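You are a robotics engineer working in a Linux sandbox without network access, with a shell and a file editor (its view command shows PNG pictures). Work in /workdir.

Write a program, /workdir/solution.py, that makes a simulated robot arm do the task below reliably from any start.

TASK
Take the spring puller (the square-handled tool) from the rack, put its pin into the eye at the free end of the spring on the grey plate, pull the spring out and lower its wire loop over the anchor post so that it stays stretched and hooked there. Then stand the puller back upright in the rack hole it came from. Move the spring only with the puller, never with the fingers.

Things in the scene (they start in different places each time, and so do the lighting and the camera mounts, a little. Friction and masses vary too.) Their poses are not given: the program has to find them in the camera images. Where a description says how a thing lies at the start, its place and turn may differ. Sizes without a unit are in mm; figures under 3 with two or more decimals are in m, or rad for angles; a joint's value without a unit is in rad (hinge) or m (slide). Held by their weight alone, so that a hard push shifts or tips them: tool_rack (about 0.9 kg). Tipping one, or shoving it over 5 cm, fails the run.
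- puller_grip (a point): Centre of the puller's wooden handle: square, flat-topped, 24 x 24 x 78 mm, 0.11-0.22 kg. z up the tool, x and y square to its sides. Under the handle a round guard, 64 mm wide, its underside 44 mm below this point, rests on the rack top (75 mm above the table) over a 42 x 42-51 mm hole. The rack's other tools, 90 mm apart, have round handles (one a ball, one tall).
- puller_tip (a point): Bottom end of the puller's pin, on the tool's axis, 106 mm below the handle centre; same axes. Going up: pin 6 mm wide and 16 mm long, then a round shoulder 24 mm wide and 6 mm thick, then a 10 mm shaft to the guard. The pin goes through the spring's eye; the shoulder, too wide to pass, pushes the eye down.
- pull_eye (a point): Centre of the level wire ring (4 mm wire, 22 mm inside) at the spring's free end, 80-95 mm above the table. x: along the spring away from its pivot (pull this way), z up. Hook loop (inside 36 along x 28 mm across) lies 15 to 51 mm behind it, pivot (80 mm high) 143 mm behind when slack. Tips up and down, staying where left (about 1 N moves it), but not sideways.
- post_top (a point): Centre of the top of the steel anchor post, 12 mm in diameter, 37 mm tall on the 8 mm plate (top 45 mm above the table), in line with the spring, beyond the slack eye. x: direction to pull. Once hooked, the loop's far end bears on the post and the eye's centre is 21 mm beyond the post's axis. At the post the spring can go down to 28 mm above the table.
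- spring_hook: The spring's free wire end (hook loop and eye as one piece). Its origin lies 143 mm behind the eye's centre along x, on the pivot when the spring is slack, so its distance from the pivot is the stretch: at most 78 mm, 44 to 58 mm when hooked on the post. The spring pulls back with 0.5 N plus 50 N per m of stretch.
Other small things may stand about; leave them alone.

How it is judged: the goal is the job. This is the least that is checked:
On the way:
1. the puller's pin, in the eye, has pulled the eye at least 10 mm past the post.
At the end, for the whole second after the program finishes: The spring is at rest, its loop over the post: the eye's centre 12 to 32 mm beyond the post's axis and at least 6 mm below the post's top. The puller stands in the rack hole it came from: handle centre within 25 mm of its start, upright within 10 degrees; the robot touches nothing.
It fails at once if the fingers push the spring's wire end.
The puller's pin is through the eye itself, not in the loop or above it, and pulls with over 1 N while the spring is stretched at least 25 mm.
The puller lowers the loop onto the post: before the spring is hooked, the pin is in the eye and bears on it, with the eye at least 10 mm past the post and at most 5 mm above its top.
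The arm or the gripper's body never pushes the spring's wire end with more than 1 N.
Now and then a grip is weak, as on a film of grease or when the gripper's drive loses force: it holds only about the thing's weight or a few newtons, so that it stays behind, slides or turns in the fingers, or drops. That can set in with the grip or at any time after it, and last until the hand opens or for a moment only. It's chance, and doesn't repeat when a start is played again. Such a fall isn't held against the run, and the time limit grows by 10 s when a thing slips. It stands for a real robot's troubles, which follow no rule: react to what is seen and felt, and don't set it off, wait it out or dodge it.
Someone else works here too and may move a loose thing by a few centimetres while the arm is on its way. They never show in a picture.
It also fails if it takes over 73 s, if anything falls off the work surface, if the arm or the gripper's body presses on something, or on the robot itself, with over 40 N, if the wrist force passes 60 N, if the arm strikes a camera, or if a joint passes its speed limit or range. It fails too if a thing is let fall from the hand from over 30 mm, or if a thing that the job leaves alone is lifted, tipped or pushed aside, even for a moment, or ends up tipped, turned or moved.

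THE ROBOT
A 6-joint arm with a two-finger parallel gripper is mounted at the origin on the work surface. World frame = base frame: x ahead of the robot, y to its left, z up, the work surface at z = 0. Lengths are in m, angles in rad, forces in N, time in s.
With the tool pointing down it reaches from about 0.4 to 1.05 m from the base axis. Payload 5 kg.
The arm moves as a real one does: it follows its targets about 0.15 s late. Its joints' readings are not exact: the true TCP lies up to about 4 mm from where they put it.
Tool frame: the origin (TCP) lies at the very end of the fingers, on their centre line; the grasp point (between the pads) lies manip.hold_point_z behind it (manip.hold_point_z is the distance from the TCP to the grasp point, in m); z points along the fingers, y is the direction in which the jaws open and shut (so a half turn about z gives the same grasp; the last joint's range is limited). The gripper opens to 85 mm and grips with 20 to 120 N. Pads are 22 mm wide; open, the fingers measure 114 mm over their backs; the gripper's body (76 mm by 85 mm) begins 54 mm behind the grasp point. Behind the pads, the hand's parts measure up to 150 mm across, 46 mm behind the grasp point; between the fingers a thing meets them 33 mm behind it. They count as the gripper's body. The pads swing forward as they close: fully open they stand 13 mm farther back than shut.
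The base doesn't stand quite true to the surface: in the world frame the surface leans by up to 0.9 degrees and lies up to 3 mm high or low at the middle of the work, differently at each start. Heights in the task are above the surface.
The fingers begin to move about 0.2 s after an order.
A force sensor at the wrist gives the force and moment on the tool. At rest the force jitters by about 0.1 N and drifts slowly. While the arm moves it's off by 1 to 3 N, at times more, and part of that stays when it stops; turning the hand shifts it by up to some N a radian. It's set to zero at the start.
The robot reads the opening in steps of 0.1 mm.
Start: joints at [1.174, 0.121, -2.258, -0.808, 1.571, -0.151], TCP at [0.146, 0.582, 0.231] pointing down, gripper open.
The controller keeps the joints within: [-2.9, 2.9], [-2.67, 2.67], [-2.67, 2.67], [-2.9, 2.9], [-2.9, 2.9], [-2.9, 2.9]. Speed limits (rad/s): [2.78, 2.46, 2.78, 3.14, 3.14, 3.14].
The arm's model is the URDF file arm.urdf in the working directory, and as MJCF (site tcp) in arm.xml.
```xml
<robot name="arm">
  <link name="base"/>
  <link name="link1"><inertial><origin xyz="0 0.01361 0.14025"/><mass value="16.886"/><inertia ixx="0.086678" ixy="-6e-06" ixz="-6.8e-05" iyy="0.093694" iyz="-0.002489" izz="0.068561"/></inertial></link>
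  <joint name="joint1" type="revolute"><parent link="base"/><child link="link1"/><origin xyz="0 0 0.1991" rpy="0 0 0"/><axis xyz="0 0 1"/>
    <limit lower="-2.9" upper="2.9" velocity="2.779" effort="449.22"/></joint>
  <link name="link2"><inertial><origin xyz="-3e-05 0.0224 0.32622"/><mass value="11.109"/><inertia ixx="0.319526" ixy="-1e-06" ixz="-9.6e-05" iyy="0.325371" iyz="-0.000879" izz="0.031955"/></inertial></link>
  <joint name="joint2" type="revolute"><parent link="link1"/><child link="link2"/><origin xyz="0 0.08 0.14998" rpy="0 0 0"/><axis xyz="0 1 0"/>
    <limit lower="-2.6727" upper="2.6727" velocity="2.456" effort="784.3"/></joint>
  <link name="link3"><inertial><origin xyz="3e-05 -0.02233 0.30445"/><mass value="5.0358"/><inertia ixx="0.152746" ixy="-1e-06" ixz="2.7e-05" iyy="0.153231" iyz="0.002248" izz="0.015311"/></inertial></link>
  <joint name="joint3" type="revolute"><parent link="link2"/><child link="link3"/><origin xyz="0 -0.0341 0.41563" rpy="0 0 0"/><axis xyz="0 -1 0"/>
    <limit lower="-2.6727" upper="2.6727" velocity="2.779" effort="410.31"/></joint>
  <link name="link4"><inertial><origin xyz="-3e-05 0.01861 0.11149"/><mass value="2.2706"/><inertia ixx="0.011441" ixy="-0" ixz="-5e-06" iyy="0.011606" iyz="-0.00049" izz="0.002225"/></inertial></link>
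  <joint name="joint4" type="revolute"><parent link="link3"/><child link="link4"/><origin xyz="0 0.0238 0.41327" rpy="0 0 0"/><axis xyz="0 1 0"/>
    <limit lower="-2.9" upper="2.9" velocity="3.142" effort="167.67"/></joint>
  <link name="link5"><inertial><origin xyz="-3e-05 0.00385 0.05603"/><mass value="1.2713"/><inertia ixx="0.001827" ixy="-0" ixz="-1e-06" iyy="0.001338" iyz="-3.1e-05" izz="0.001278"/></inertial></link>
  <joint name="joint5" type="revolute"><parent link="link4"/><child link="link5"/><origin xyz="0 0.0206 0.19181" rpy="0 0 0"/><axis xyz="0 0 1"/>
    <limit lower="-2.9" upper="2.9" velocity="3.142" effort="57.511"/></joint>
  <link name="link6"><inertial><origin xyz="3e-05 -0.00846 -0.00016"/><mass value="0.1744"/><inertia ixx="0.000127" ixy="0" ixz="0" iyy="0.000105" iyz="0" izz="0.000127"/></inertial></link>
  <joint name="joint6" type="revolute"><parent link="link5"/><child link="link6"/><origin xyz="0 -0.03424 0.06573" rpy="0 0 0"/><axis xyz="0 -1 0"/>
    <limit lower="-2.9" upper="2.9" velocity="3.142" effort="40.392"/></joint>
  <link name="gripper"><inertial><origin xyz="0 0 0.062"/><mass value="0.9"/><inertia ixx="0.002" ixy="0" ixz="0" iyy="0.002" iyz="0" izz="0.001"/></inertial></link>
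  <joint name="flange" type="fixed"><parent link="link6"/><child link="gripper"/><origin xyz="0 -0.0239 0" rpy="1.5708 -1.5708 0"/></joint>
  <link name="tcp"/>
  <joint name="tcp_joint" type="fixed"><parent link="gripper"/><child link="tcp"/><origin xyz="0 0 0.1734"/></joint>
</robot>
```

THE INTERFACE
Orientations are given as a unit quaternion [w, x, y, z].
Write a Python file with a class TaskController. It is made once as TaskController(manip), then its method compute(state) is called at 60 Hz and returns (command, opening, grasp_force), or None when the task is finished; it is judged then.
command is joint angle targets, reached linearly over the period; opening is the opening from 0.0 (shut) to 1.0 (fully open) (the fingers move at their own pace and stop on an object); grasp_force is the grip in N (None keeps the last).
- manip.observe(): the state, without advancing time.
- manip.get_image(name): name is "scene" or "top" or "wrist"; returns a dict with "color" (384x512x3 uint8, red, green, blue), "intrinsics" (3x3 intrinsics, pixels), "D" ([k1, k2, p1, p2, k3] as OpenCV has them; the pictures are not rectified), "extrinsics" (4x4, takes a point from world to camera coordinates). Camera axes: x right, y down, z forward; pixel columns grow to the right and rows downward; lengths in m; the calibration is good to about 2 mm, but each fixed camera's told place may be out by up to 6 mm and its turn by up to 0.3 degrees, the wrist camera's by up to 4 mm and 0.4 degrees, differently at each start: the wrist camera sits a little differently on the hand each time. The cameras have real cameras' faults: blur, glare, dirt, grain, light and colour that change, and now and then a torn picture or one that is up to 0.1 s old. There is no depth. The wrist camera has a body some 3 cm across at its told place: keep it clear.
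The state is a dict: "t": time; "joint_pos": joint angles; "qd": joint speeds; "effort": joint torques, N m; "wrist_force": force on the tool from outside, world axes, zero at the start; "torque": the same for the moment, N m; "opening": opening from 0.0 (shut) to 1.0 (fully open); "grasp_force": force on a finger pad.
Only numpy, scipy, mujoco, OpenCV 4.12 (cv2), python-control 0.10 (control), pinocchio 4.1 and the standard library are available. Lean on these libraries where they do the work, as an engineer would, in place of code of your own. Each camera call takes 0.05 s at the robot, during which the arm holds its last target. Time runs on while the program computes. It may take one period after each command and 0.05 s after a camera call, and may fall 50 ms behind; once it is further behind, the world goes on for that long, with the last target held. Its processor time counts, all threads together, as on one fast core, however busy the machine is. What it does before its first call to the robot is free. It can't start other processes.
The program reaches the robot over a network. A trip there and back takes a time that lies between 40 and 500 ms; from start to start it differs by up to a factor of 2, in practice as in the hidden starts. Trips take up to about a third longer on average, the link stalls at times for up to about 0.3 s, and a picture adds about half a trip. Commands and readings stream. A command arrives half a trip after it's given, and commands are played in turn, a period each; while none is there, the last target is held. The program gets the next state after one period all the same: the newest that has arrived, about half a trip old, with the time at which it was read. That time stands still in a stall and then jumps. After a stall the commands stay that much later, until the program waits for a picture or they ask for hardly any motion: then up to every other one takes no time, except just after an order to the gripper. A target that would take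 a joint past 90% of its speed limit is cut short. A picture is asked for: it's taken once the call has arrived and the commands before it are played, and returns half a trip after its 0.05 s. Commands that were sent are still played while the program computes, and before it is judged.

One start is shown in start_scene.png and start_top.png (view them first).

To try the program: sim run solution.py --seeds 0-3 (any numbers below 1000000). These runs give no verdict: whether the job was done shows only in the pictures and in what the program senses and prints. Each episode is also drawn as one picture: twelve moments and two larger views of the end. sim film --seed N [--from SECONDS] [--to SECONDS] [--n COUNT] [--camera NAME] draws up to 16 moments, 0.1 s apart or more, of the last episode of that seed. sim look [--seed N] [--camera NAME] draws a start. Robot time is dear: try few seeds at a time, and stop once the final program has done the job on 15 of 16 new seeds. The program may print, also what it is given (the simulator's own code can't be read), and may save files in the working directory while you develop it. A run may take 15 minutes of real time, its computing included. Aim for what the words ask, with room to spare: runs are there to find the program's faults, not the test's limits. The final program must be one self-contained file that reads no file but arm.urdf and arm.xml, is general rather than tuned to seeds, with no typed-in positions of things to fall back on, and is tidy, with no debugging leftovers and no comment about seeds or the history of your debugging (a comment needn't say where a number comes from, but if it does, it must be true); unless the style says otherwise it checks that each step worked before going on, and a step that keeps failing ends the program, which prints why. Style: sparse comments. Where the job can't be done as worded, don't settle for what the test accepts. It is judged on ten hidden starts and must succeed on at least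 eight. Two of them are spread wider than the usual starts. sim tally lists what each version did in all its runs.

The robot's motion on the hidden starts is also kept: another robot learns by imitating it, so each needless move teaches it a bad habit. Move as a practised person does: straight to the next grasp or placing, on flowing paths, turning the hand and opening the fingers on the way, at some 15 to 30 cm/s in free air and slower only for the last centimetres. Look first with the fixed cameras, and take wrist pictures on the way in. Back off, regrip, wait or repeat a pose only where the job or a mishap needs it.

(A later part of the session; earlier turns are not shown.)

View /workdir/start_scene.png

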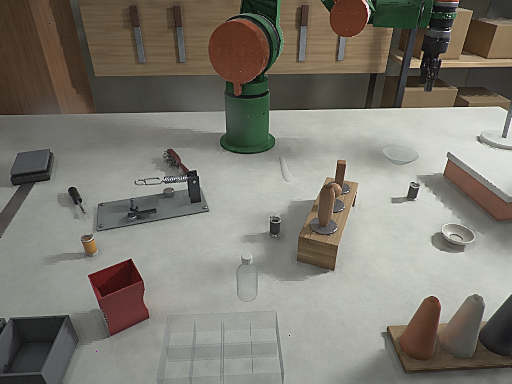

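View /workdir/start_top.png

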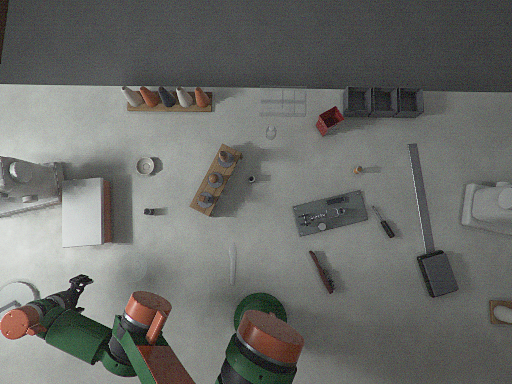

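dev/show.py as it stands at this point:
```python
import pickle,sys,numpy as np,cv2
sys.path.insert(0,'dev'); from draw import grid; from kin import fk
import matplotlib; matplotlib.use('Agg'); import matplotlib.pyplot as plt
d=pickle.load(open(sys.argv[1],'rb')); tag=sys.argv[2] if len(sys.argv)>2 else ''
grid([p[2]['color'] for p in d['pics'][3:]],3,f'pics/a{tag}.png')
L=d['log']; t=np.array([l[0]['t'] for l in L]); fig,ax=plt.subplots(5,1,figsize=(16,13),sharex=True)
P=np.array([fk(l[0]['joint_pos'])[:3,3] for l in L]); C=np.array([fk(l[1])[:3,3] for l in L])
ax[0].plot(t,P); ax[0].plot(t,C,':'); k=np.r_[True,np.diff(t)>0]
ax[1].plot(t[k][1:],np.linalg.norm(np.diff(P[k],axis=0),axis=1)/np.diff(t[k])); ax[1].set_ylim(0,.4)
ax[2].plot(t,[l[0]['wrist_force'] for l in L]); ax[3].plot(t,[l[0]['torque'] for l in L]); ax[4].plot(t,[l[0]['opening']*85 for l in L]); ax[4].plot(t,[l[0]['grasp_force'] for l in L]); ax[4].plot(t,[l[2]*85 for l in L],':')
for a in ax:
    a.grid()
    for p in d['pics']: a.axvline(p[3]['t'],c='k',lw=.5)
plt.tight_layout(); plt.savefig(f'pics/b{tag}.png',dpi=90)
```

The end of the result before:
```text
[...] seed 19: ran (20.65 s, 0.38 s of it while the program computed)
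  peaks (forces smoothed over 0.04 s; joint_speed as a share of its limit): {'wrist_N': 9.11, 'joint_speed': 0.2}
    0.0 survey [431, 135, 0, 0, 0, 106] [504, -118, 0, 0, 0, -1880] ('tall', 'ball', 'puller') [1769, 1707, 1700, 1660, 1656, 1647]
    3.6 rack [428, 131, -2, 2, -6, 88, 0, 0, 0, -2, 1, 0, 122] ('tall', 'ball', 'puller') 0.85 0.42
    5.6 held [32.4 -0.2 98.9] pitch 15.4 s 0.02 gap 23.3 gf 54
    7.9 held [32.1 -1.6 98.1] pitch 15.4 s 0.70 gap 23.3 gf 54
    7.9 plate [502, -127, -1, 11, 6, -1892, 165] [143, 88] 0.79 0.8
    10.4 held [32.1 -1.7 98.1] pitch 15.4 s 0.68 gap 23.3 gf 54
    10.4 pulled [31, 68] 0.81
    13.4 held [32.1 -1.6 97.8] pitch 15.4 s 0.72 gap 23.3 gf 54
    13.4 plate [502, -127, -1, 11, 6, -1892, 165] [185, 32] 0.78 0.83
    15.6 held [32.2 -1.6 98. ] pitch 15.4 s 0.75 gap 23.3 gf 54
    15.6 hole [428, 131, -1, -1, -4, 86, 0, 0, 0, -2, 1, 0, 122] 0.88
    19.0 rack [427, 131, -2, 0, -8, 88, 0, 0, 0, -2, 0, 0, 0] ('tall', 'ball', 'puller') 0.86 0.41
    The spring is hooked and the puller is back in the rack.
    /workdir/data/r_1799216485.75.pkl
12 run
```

```bash
cd /workdir; python - <<'E'
import pickle,glob,numpy as np
for f in sorted(glob.glob('data/r_*')):
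    L=pickle.load(open(f,'rb'))['log']; gf=np.array([l[0]['grasp_force'] for l in L]); i=np.flatnonzero(gf>30); print(round(gf[i[0]+30:i[-1]-5].min()),end=' ')
E
cat > dev/fault.py <<'E'

_Logged = TaskController
class TaskController(_Logged):
    n = 0; done = False
    def compute(s, st):
        r = super().compute(st)
        if r is None: return r
        q, o, f = r
        if s.held is not None or s.n: s.n += 1
        if MODE == 'stay' and 0 < s.n < 60 and s.held is not None: o = .30
        if MODE == 'slide' and 90 <= s.n < 90 + K: o = .295
        if MODE == 'drop' and K <= s.n < K + 14: o = .32
        return q, o, f
    def survey(s):
        super().survey()
        if MODE == 'rack':
            s.rack[[0, 1, 5]] += (.028, -.025, .12)
            s.orders.sort(key=lambda o: o.index('puller') == s.order.index('puller') and 1 or (0 if o.index('puller') == (s.order.index('puller') + 1) % 3 else 2))
    def stow(s):
        if MODE == 'rack': s.rack[[0, 1, 5]] += (-.03, .022, -.1)
        yield from super().stow()
    def pull_over_post(s, d, h):
        if MODE == 'miss' and not s.done:
            s.done = True; s.plate[0] += .022
            try: yield from super().pull_over_post(d, h)
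            finally: s.plate[0] -= .022
        else: yield from super().pull_over_post(d, h)
E
cat > dev/f.sh <<'E'
cd /workdir; (cat dev/vision.py dev/control.py dev/logger.py dev/fault.py; echo "MODE='$1'; K=$3") > dev/t_$1.py; echo "== $1"; sim run dev/t_$1.py --seeds $2 | grep -v printed:
E
bash dev/f.sh stay 20 0; bash dev/f.sh slide 21 4;  bash dev/f.sh rack 22 0; bash dev/f.sh miss 23 0; bash dev/f.sh drop 24 85
```

```text
88 88 77 78 78 76 78 76 54 54 54 53 54 54 54 54 53 54 54 54 == stay
seed 20: ran (27.4 s, 0.68 s of it while the program computed)
  peaks (forces smoothed over 0.04 s; joint_speed as a share of its limit): {'wrist_N': 30.76, 'joint_speed': 0.26}
    0.0 survey [423, 231, 0, 0, 0, -310] [514, -273, 0, 0, 0, -1559] ('tall', 'puller', 'ball') [1766, 1728, 1723, 1702, 1694, 1679]
    3.0 rack [425, 233, -2, -3, -3, -318, 1, 2, -3, 0, 1, -1, -157] ('tall', 'puller', 'ball') 0.85 0.42
    5.2 held [32.   0.3 99. ] pitch 15.2 s 0.02 gap 23.9 gf 4
    The puller slipped out of the fingers.
    8.4 rack [425, 233, -2, -2, -5, -317, 1, 2, -4, -2, 1, -2, -157] ('tall', 'puller', 'ball') 0.87 0.49
    10.4 held [32.2  0.1 99. ] pitch 15.3 s 0.02 gap 23.3 gf 56
    13.7 held [32.5  0.8 99.8] pitch 15.3 s 0.68 gap 23.3 gf 54
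    13.7 plate [515, -269, 4, 5, -7, -1564, 166] [142, 88] 0.86 0.87
    16.2 held [32.6  0.7 99.7] pitch 15.3 s 0.64 gap 23.3 gf 54
    16.2 pulled [30, 68] 0.88
    19.2 held [32.7  0.8 99.7] pitch 15.3 s 0.69 gap 23.3 gf 54
    19.2 plate [514, -269, 4, 3, -5, -1564, 166] [186, 31] 0.82 0.83
    22.2 held [32.7  1.  99.6] pitch 15.3 s 0.60 gap 23.3 gf 54
    22.2 hole [425, 233, -2, 0, -4, -316, 1, 2, -4, -2, 0, -2, -157] 0.89
    25.6 rack [426, 233, -2, -3, -3, -315, 1, 2, -1, 1, -1, -2, 0] ('tall', 'puller', 'ball') 0.86 0.34
    The spring is hooked and the puller is back in the rack.
    /workdir/data/r_1799216603.10.pkl
seed 20 drawn, picture: /workdir/pics/film_27_20.png
1 run
== slide
seed 21: ran (36.99 s, 0.88 s of it while the program computed)
  peaks (forces smoothed over 0.04 s; joint_speed as a share of its limit): {'wrist_N': 16.78, 'joint_speed': 0.31}
    0.0 survey [483, 388, 0, 0, 0, 3] [617, -247, 0, 0, 0, -1868] ('puller', 'tall', 'ball') [1752, 1707, 1635, 1635, 1633, 1593]
    2.9 rack [481, 378, 1, -2, -4, 2, 1, -1, 0, 0, 0, 0, 454] ('puller', 'tall', 'ball') 0.89 0.21
    5.0 held [31.9  0.4 99. ] pitch 15.2 s 0.02 gap 23.3 gf 55
    8.8 held [ 35.2   0.5 132.1] pitch 14.1 s 0.65 gap 22.3 gf 57
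    8.8 plate [613, -258, 2, -6, -9, -1867, 168] [142, 89] 0.77 0.79
    12.5 held [ 35.2   0.8 131.9] pitch 14.1 s 0.65 gap 22.3 gf 57
    12.5 hole [481, 377, -1, -1, -2, 1, 1, -1, 0, 0, 0, 0, 454] 0.75
    16.6 rack [481, 378, 0, 0, 0, 1, 5, 0, 0, 0, 0, 0, 17] ('puller', 'tall', 'ball') 0.88 0.39
    18.6 held [31.6  0.  99.1] pitch 15.0 s 0.02 gap 23.9 gf 3
    22.4 held [ 31.8   1.  100.2] pitch 15.0 s 0.64 gap 23.3 gf 54
    22.4 plate [613, -258, 2, -6, -8, -1867, 168] [142, 89] 0.78 0.87
    25.0 held [ 31.8   1.  100.3] pitch 15.0 s 0.63 gap 23.3 gf 54
    25.0 pulled [31, 68] 0.87
    28.0 held [ 31.7   1.  100.3] pitch 15.0 s 0.64 gap 23.3 gf 54
    28.0 plate [613, -258, 1, -7, -8, -1867, 168] [188, 30] 0.79 0.72
    31.6 held [ 31.7   0.9 100.2] pitch 15.0 s 0.71 gap 23.3 gf 54
    31.6 hole [481, 378, 0, -1, -1, 2, 5, 0, 0, 0, 0, 0, 17] 0.8
    35.1 rack [480, 378, 0, 0, 0, 1, 0, 0, 0, 0, 0, 0, -17] ('puller', 'tall', 'ball') 0.82 0.41
    The spring is hooked and the puller is back in the rack.
    /workdir/data/r_1799216648.46.pkl
seed 21 drawn, picture: /workdir/pics/film_28_21.png
1 run
== rack
seed 22: ran (26.4 s, 0.77 s of it while the program computed)
  peaks (forces smoothed over 0.04 s; joint_speed as a share of its limit): {'wrist_N': 10.83, 'joint_speed': 0.25}
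    0.0 survey [588, 236, 0, 0, 0, 33] [615, -206, 0, 0, 0, -1468] ('tall', 'ball', 'puller') [1785, 1738, 1735, 1693, 1680, 1673]
    3.7 rack [589, 236, -4, 0, 1, 32, 0, 0, 2, -1, 0, 0, -471] ('puller', 'ball', 'tall') 0.86 -0.32
    5.0 rack [589, 236, -4, 1, -2, 33, 1, 0, 2, 0, 0, 0, -401] ('puller', 'ball', 'tall') 0.84 -0.17
    6.8 rack [589, 235, -5, -3, 1, 31, 0, 0, 3, 0, -4, 0, -105] ('tall', 'ball', 'puller') 0.76 0.52
    8.9 held [31.5  0.4 99.2] pitch 15.0 s 0.02 gap 23.9 gf 3
    12.0 held [ 31.9   1.5 100.6] pitch 15.0 s 0.59 gap 23.3 gf 54
    12.0 plate [618, -208, -2, -1, -3, -1469, 166] [142, 94] 0.79 0.85
    14.6 held [ 29.    1.5 104.4] pitch 14.9 s 0.67 gap 23.3 gf 54
    14.6 pulled [31, 67] 0.8
    17.9 held [ 29.    1.6 104.4] pitch 14.9 s 0.61 gap 23.3 gf 54
    17.9 plate [617, -208, -2, -2, -1, -1469, 166] [186, 33] 0.72 0.74
    20.7 held [ 28.9   1.  104.3] pitch 14.9 s 0.61 gap 23.3 gf 54
    20.7 hole [582, 236, -5, 0, 3, 30, 0, 0, 6, -1, -4, 0, -105] 0.69
    24.6 rack [589, 235, -5, -2, 2, 31, 0, 0, 4, -1, -3, 0, -17] ('tall', 'ball', 'puller') 0.79 0.43
    The spring is hooked and the puller is back in the rack.
    /workdir/data/r_1799216682.22.pkl
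seed 22 drawn, picture: /workdir/pics/film_29_22.png
1 run
== miss
seed 23: ran (27.46 s, 1.18 s of it while the program computed)
  peaks (forces smoothed over 0.04 s; joint_speed as a share of its limit): {'wrist_N': 7.33, 'joint_speed': 0.2}
    0.0 survey [422, 229, 0, 0, 0, -139] [669, -200, 0, 0, 0, -1836] ('ball', 'tall', 'puller') [1801, 1787, 1750, 1735, 1712, 1710]
    3.1 rack [422, 230, 3, -3, -1, -145, -1, 1, -1, -2, 0, 3, 122] ('ball', 'tall', 'puller') 0.84 0.35
    5.2 held [31.7  0.4 99.1] pitch 15.0 s 0.02 gap 23.3 gf 53
    8.2 held [31.9  1.7 99.9] pitch 15.0 s 0.54 gap 23.3 gf 54
    8.2 plate [668, -200, 8, 3, -4, -1853, 168] [141, 95] 0.76 0.84
    10.9 held [ 32.1   1.9 103.4] pitch 17.2 s 0.57 gap 23.3 gf 54
    10.9 pulled [25, 73] 0.26
    10.9 held [ 32.1   1.9 103.4] pitch 17.2 s 0.58 gap 23.3 gf 54
    10.9 pulled [25, 73] 0.26
    The loop did not come over the post.
    13.8 held [ 32.2   2.1 103.4] pitch 17.2 s 0.58 gap 23.3 gf 54
    13.8 plate [668, -200, 8, 4, -5, -1854, 168] [142, 86] 0.75 0.86
    16.4 held [ 32.2   1.9 103.3] pitch 17.2 s 0.61 gap 23.3 gf 54
    16.4 pulled [30, 70] 0.76
    19.4 held [ 32.3   2.1 103.3] pitch 17.2 s 0.61 gap 23.3 gf 54
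    19.4 plate [668, -200, 7, 4, -6, -1853, 168] [188, 35] 0.72 0.77
    22.3 held [ 32.1   1.8 103. ] pitch 17.2 s 0.56 gap 23.3 gf 54
    22.3 hole [423, 230, 2, 0, -3, -145, -1, 1, -1, -2, 0, 3, 122] 0.81
    25.6 rack [422, 230, 3, -4, 2, -144, -1, 1, -1, -2, 2, 1, 0] ('ball', 'tall', 'puller') 0.83 0.37
    The spring is hooked and the puller is back in the rack.
    /workdir/data/r_1799216713.94.pkl
seed 23 drawn, picture: /workdir/pics/film_30_23.png
1 run
== drop
seed 24: ran (21.59 s, 0.97 s of it while the program computed)
  peaks (forces smoothed over 0.04 s; joint_speed as a share of its limit): {'wrist_N': 13.83, 'joint_speed': 0.18}
    0.0 survey [552, 362, 0, 0, 0, 405] [438, -76, 0, 0, 0, -1566] ('tall', 'puller', 'ball') [1778, 1726, 1691, 1655, 1649, 1645]
    3.1 rack [560, 355, 2, 5, -5, 392, 0, -2, -2, 1, 1, 0, -122] ('tall', 'puller', 'ball') 0.73 0.51
    5.2 held [32.1 -0.7 99. ] pitch 15.2 s 0.02 gap 23.9 gf 4
    The puller slipped out of the fingers.
    9.6 rack [562, 356, 2, 4, -3, 394, -1, -3, 2, -8, 0, -1, 0] ('tall', 'puller', 'ball') 0.6 0.22
    11.7 held [31.9 -0.4 99. ] pitch 15.2 s 0.02 gap 22.6 gf 0
    The puller slipped out of the fingers.
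    13.1 rack [563, 356, 2, 3, -5, 393, -1, -3, 3, -9, -1, -1, 0] ('tall', 'puller', 'ball') 0.65 0.27
    15.0 held [32.2 -0.3 99. ] pitch 15.3 s 0.02 gap 23.9 gf 0
    The puller slipped out of the fingers.
    16.9 rack [563, 356, 2, 1, -4, 393, -2, -3, 2, -8, -1, -1, 0] ('tall', 'puller', 'ball') 0.63 0.2
    19.0 held [32.  -0.1 99. ] pitch 15.2 s 0.02 gap 23.9 gf 0
    The puller slipped out of the fingers.
    Stopped: the puller keeps slipping.
    /workdir/data/r_1799216741.54.pkl
seed 24 drawn, picture: /workdir/pics/film_31_24.png
1 run
```

View /workdir/pics/film_31_24.png

```bash
cd /workdir; python dev/show.py data/r_1799216741.54.pkl; python dev/show.py data/r_1799216682.22.pkl 2;  python dev/show.py data/r_1799216603.10.pkl 3
```

View /workdir/pics/a.png

View /workdir/pics/a2.png

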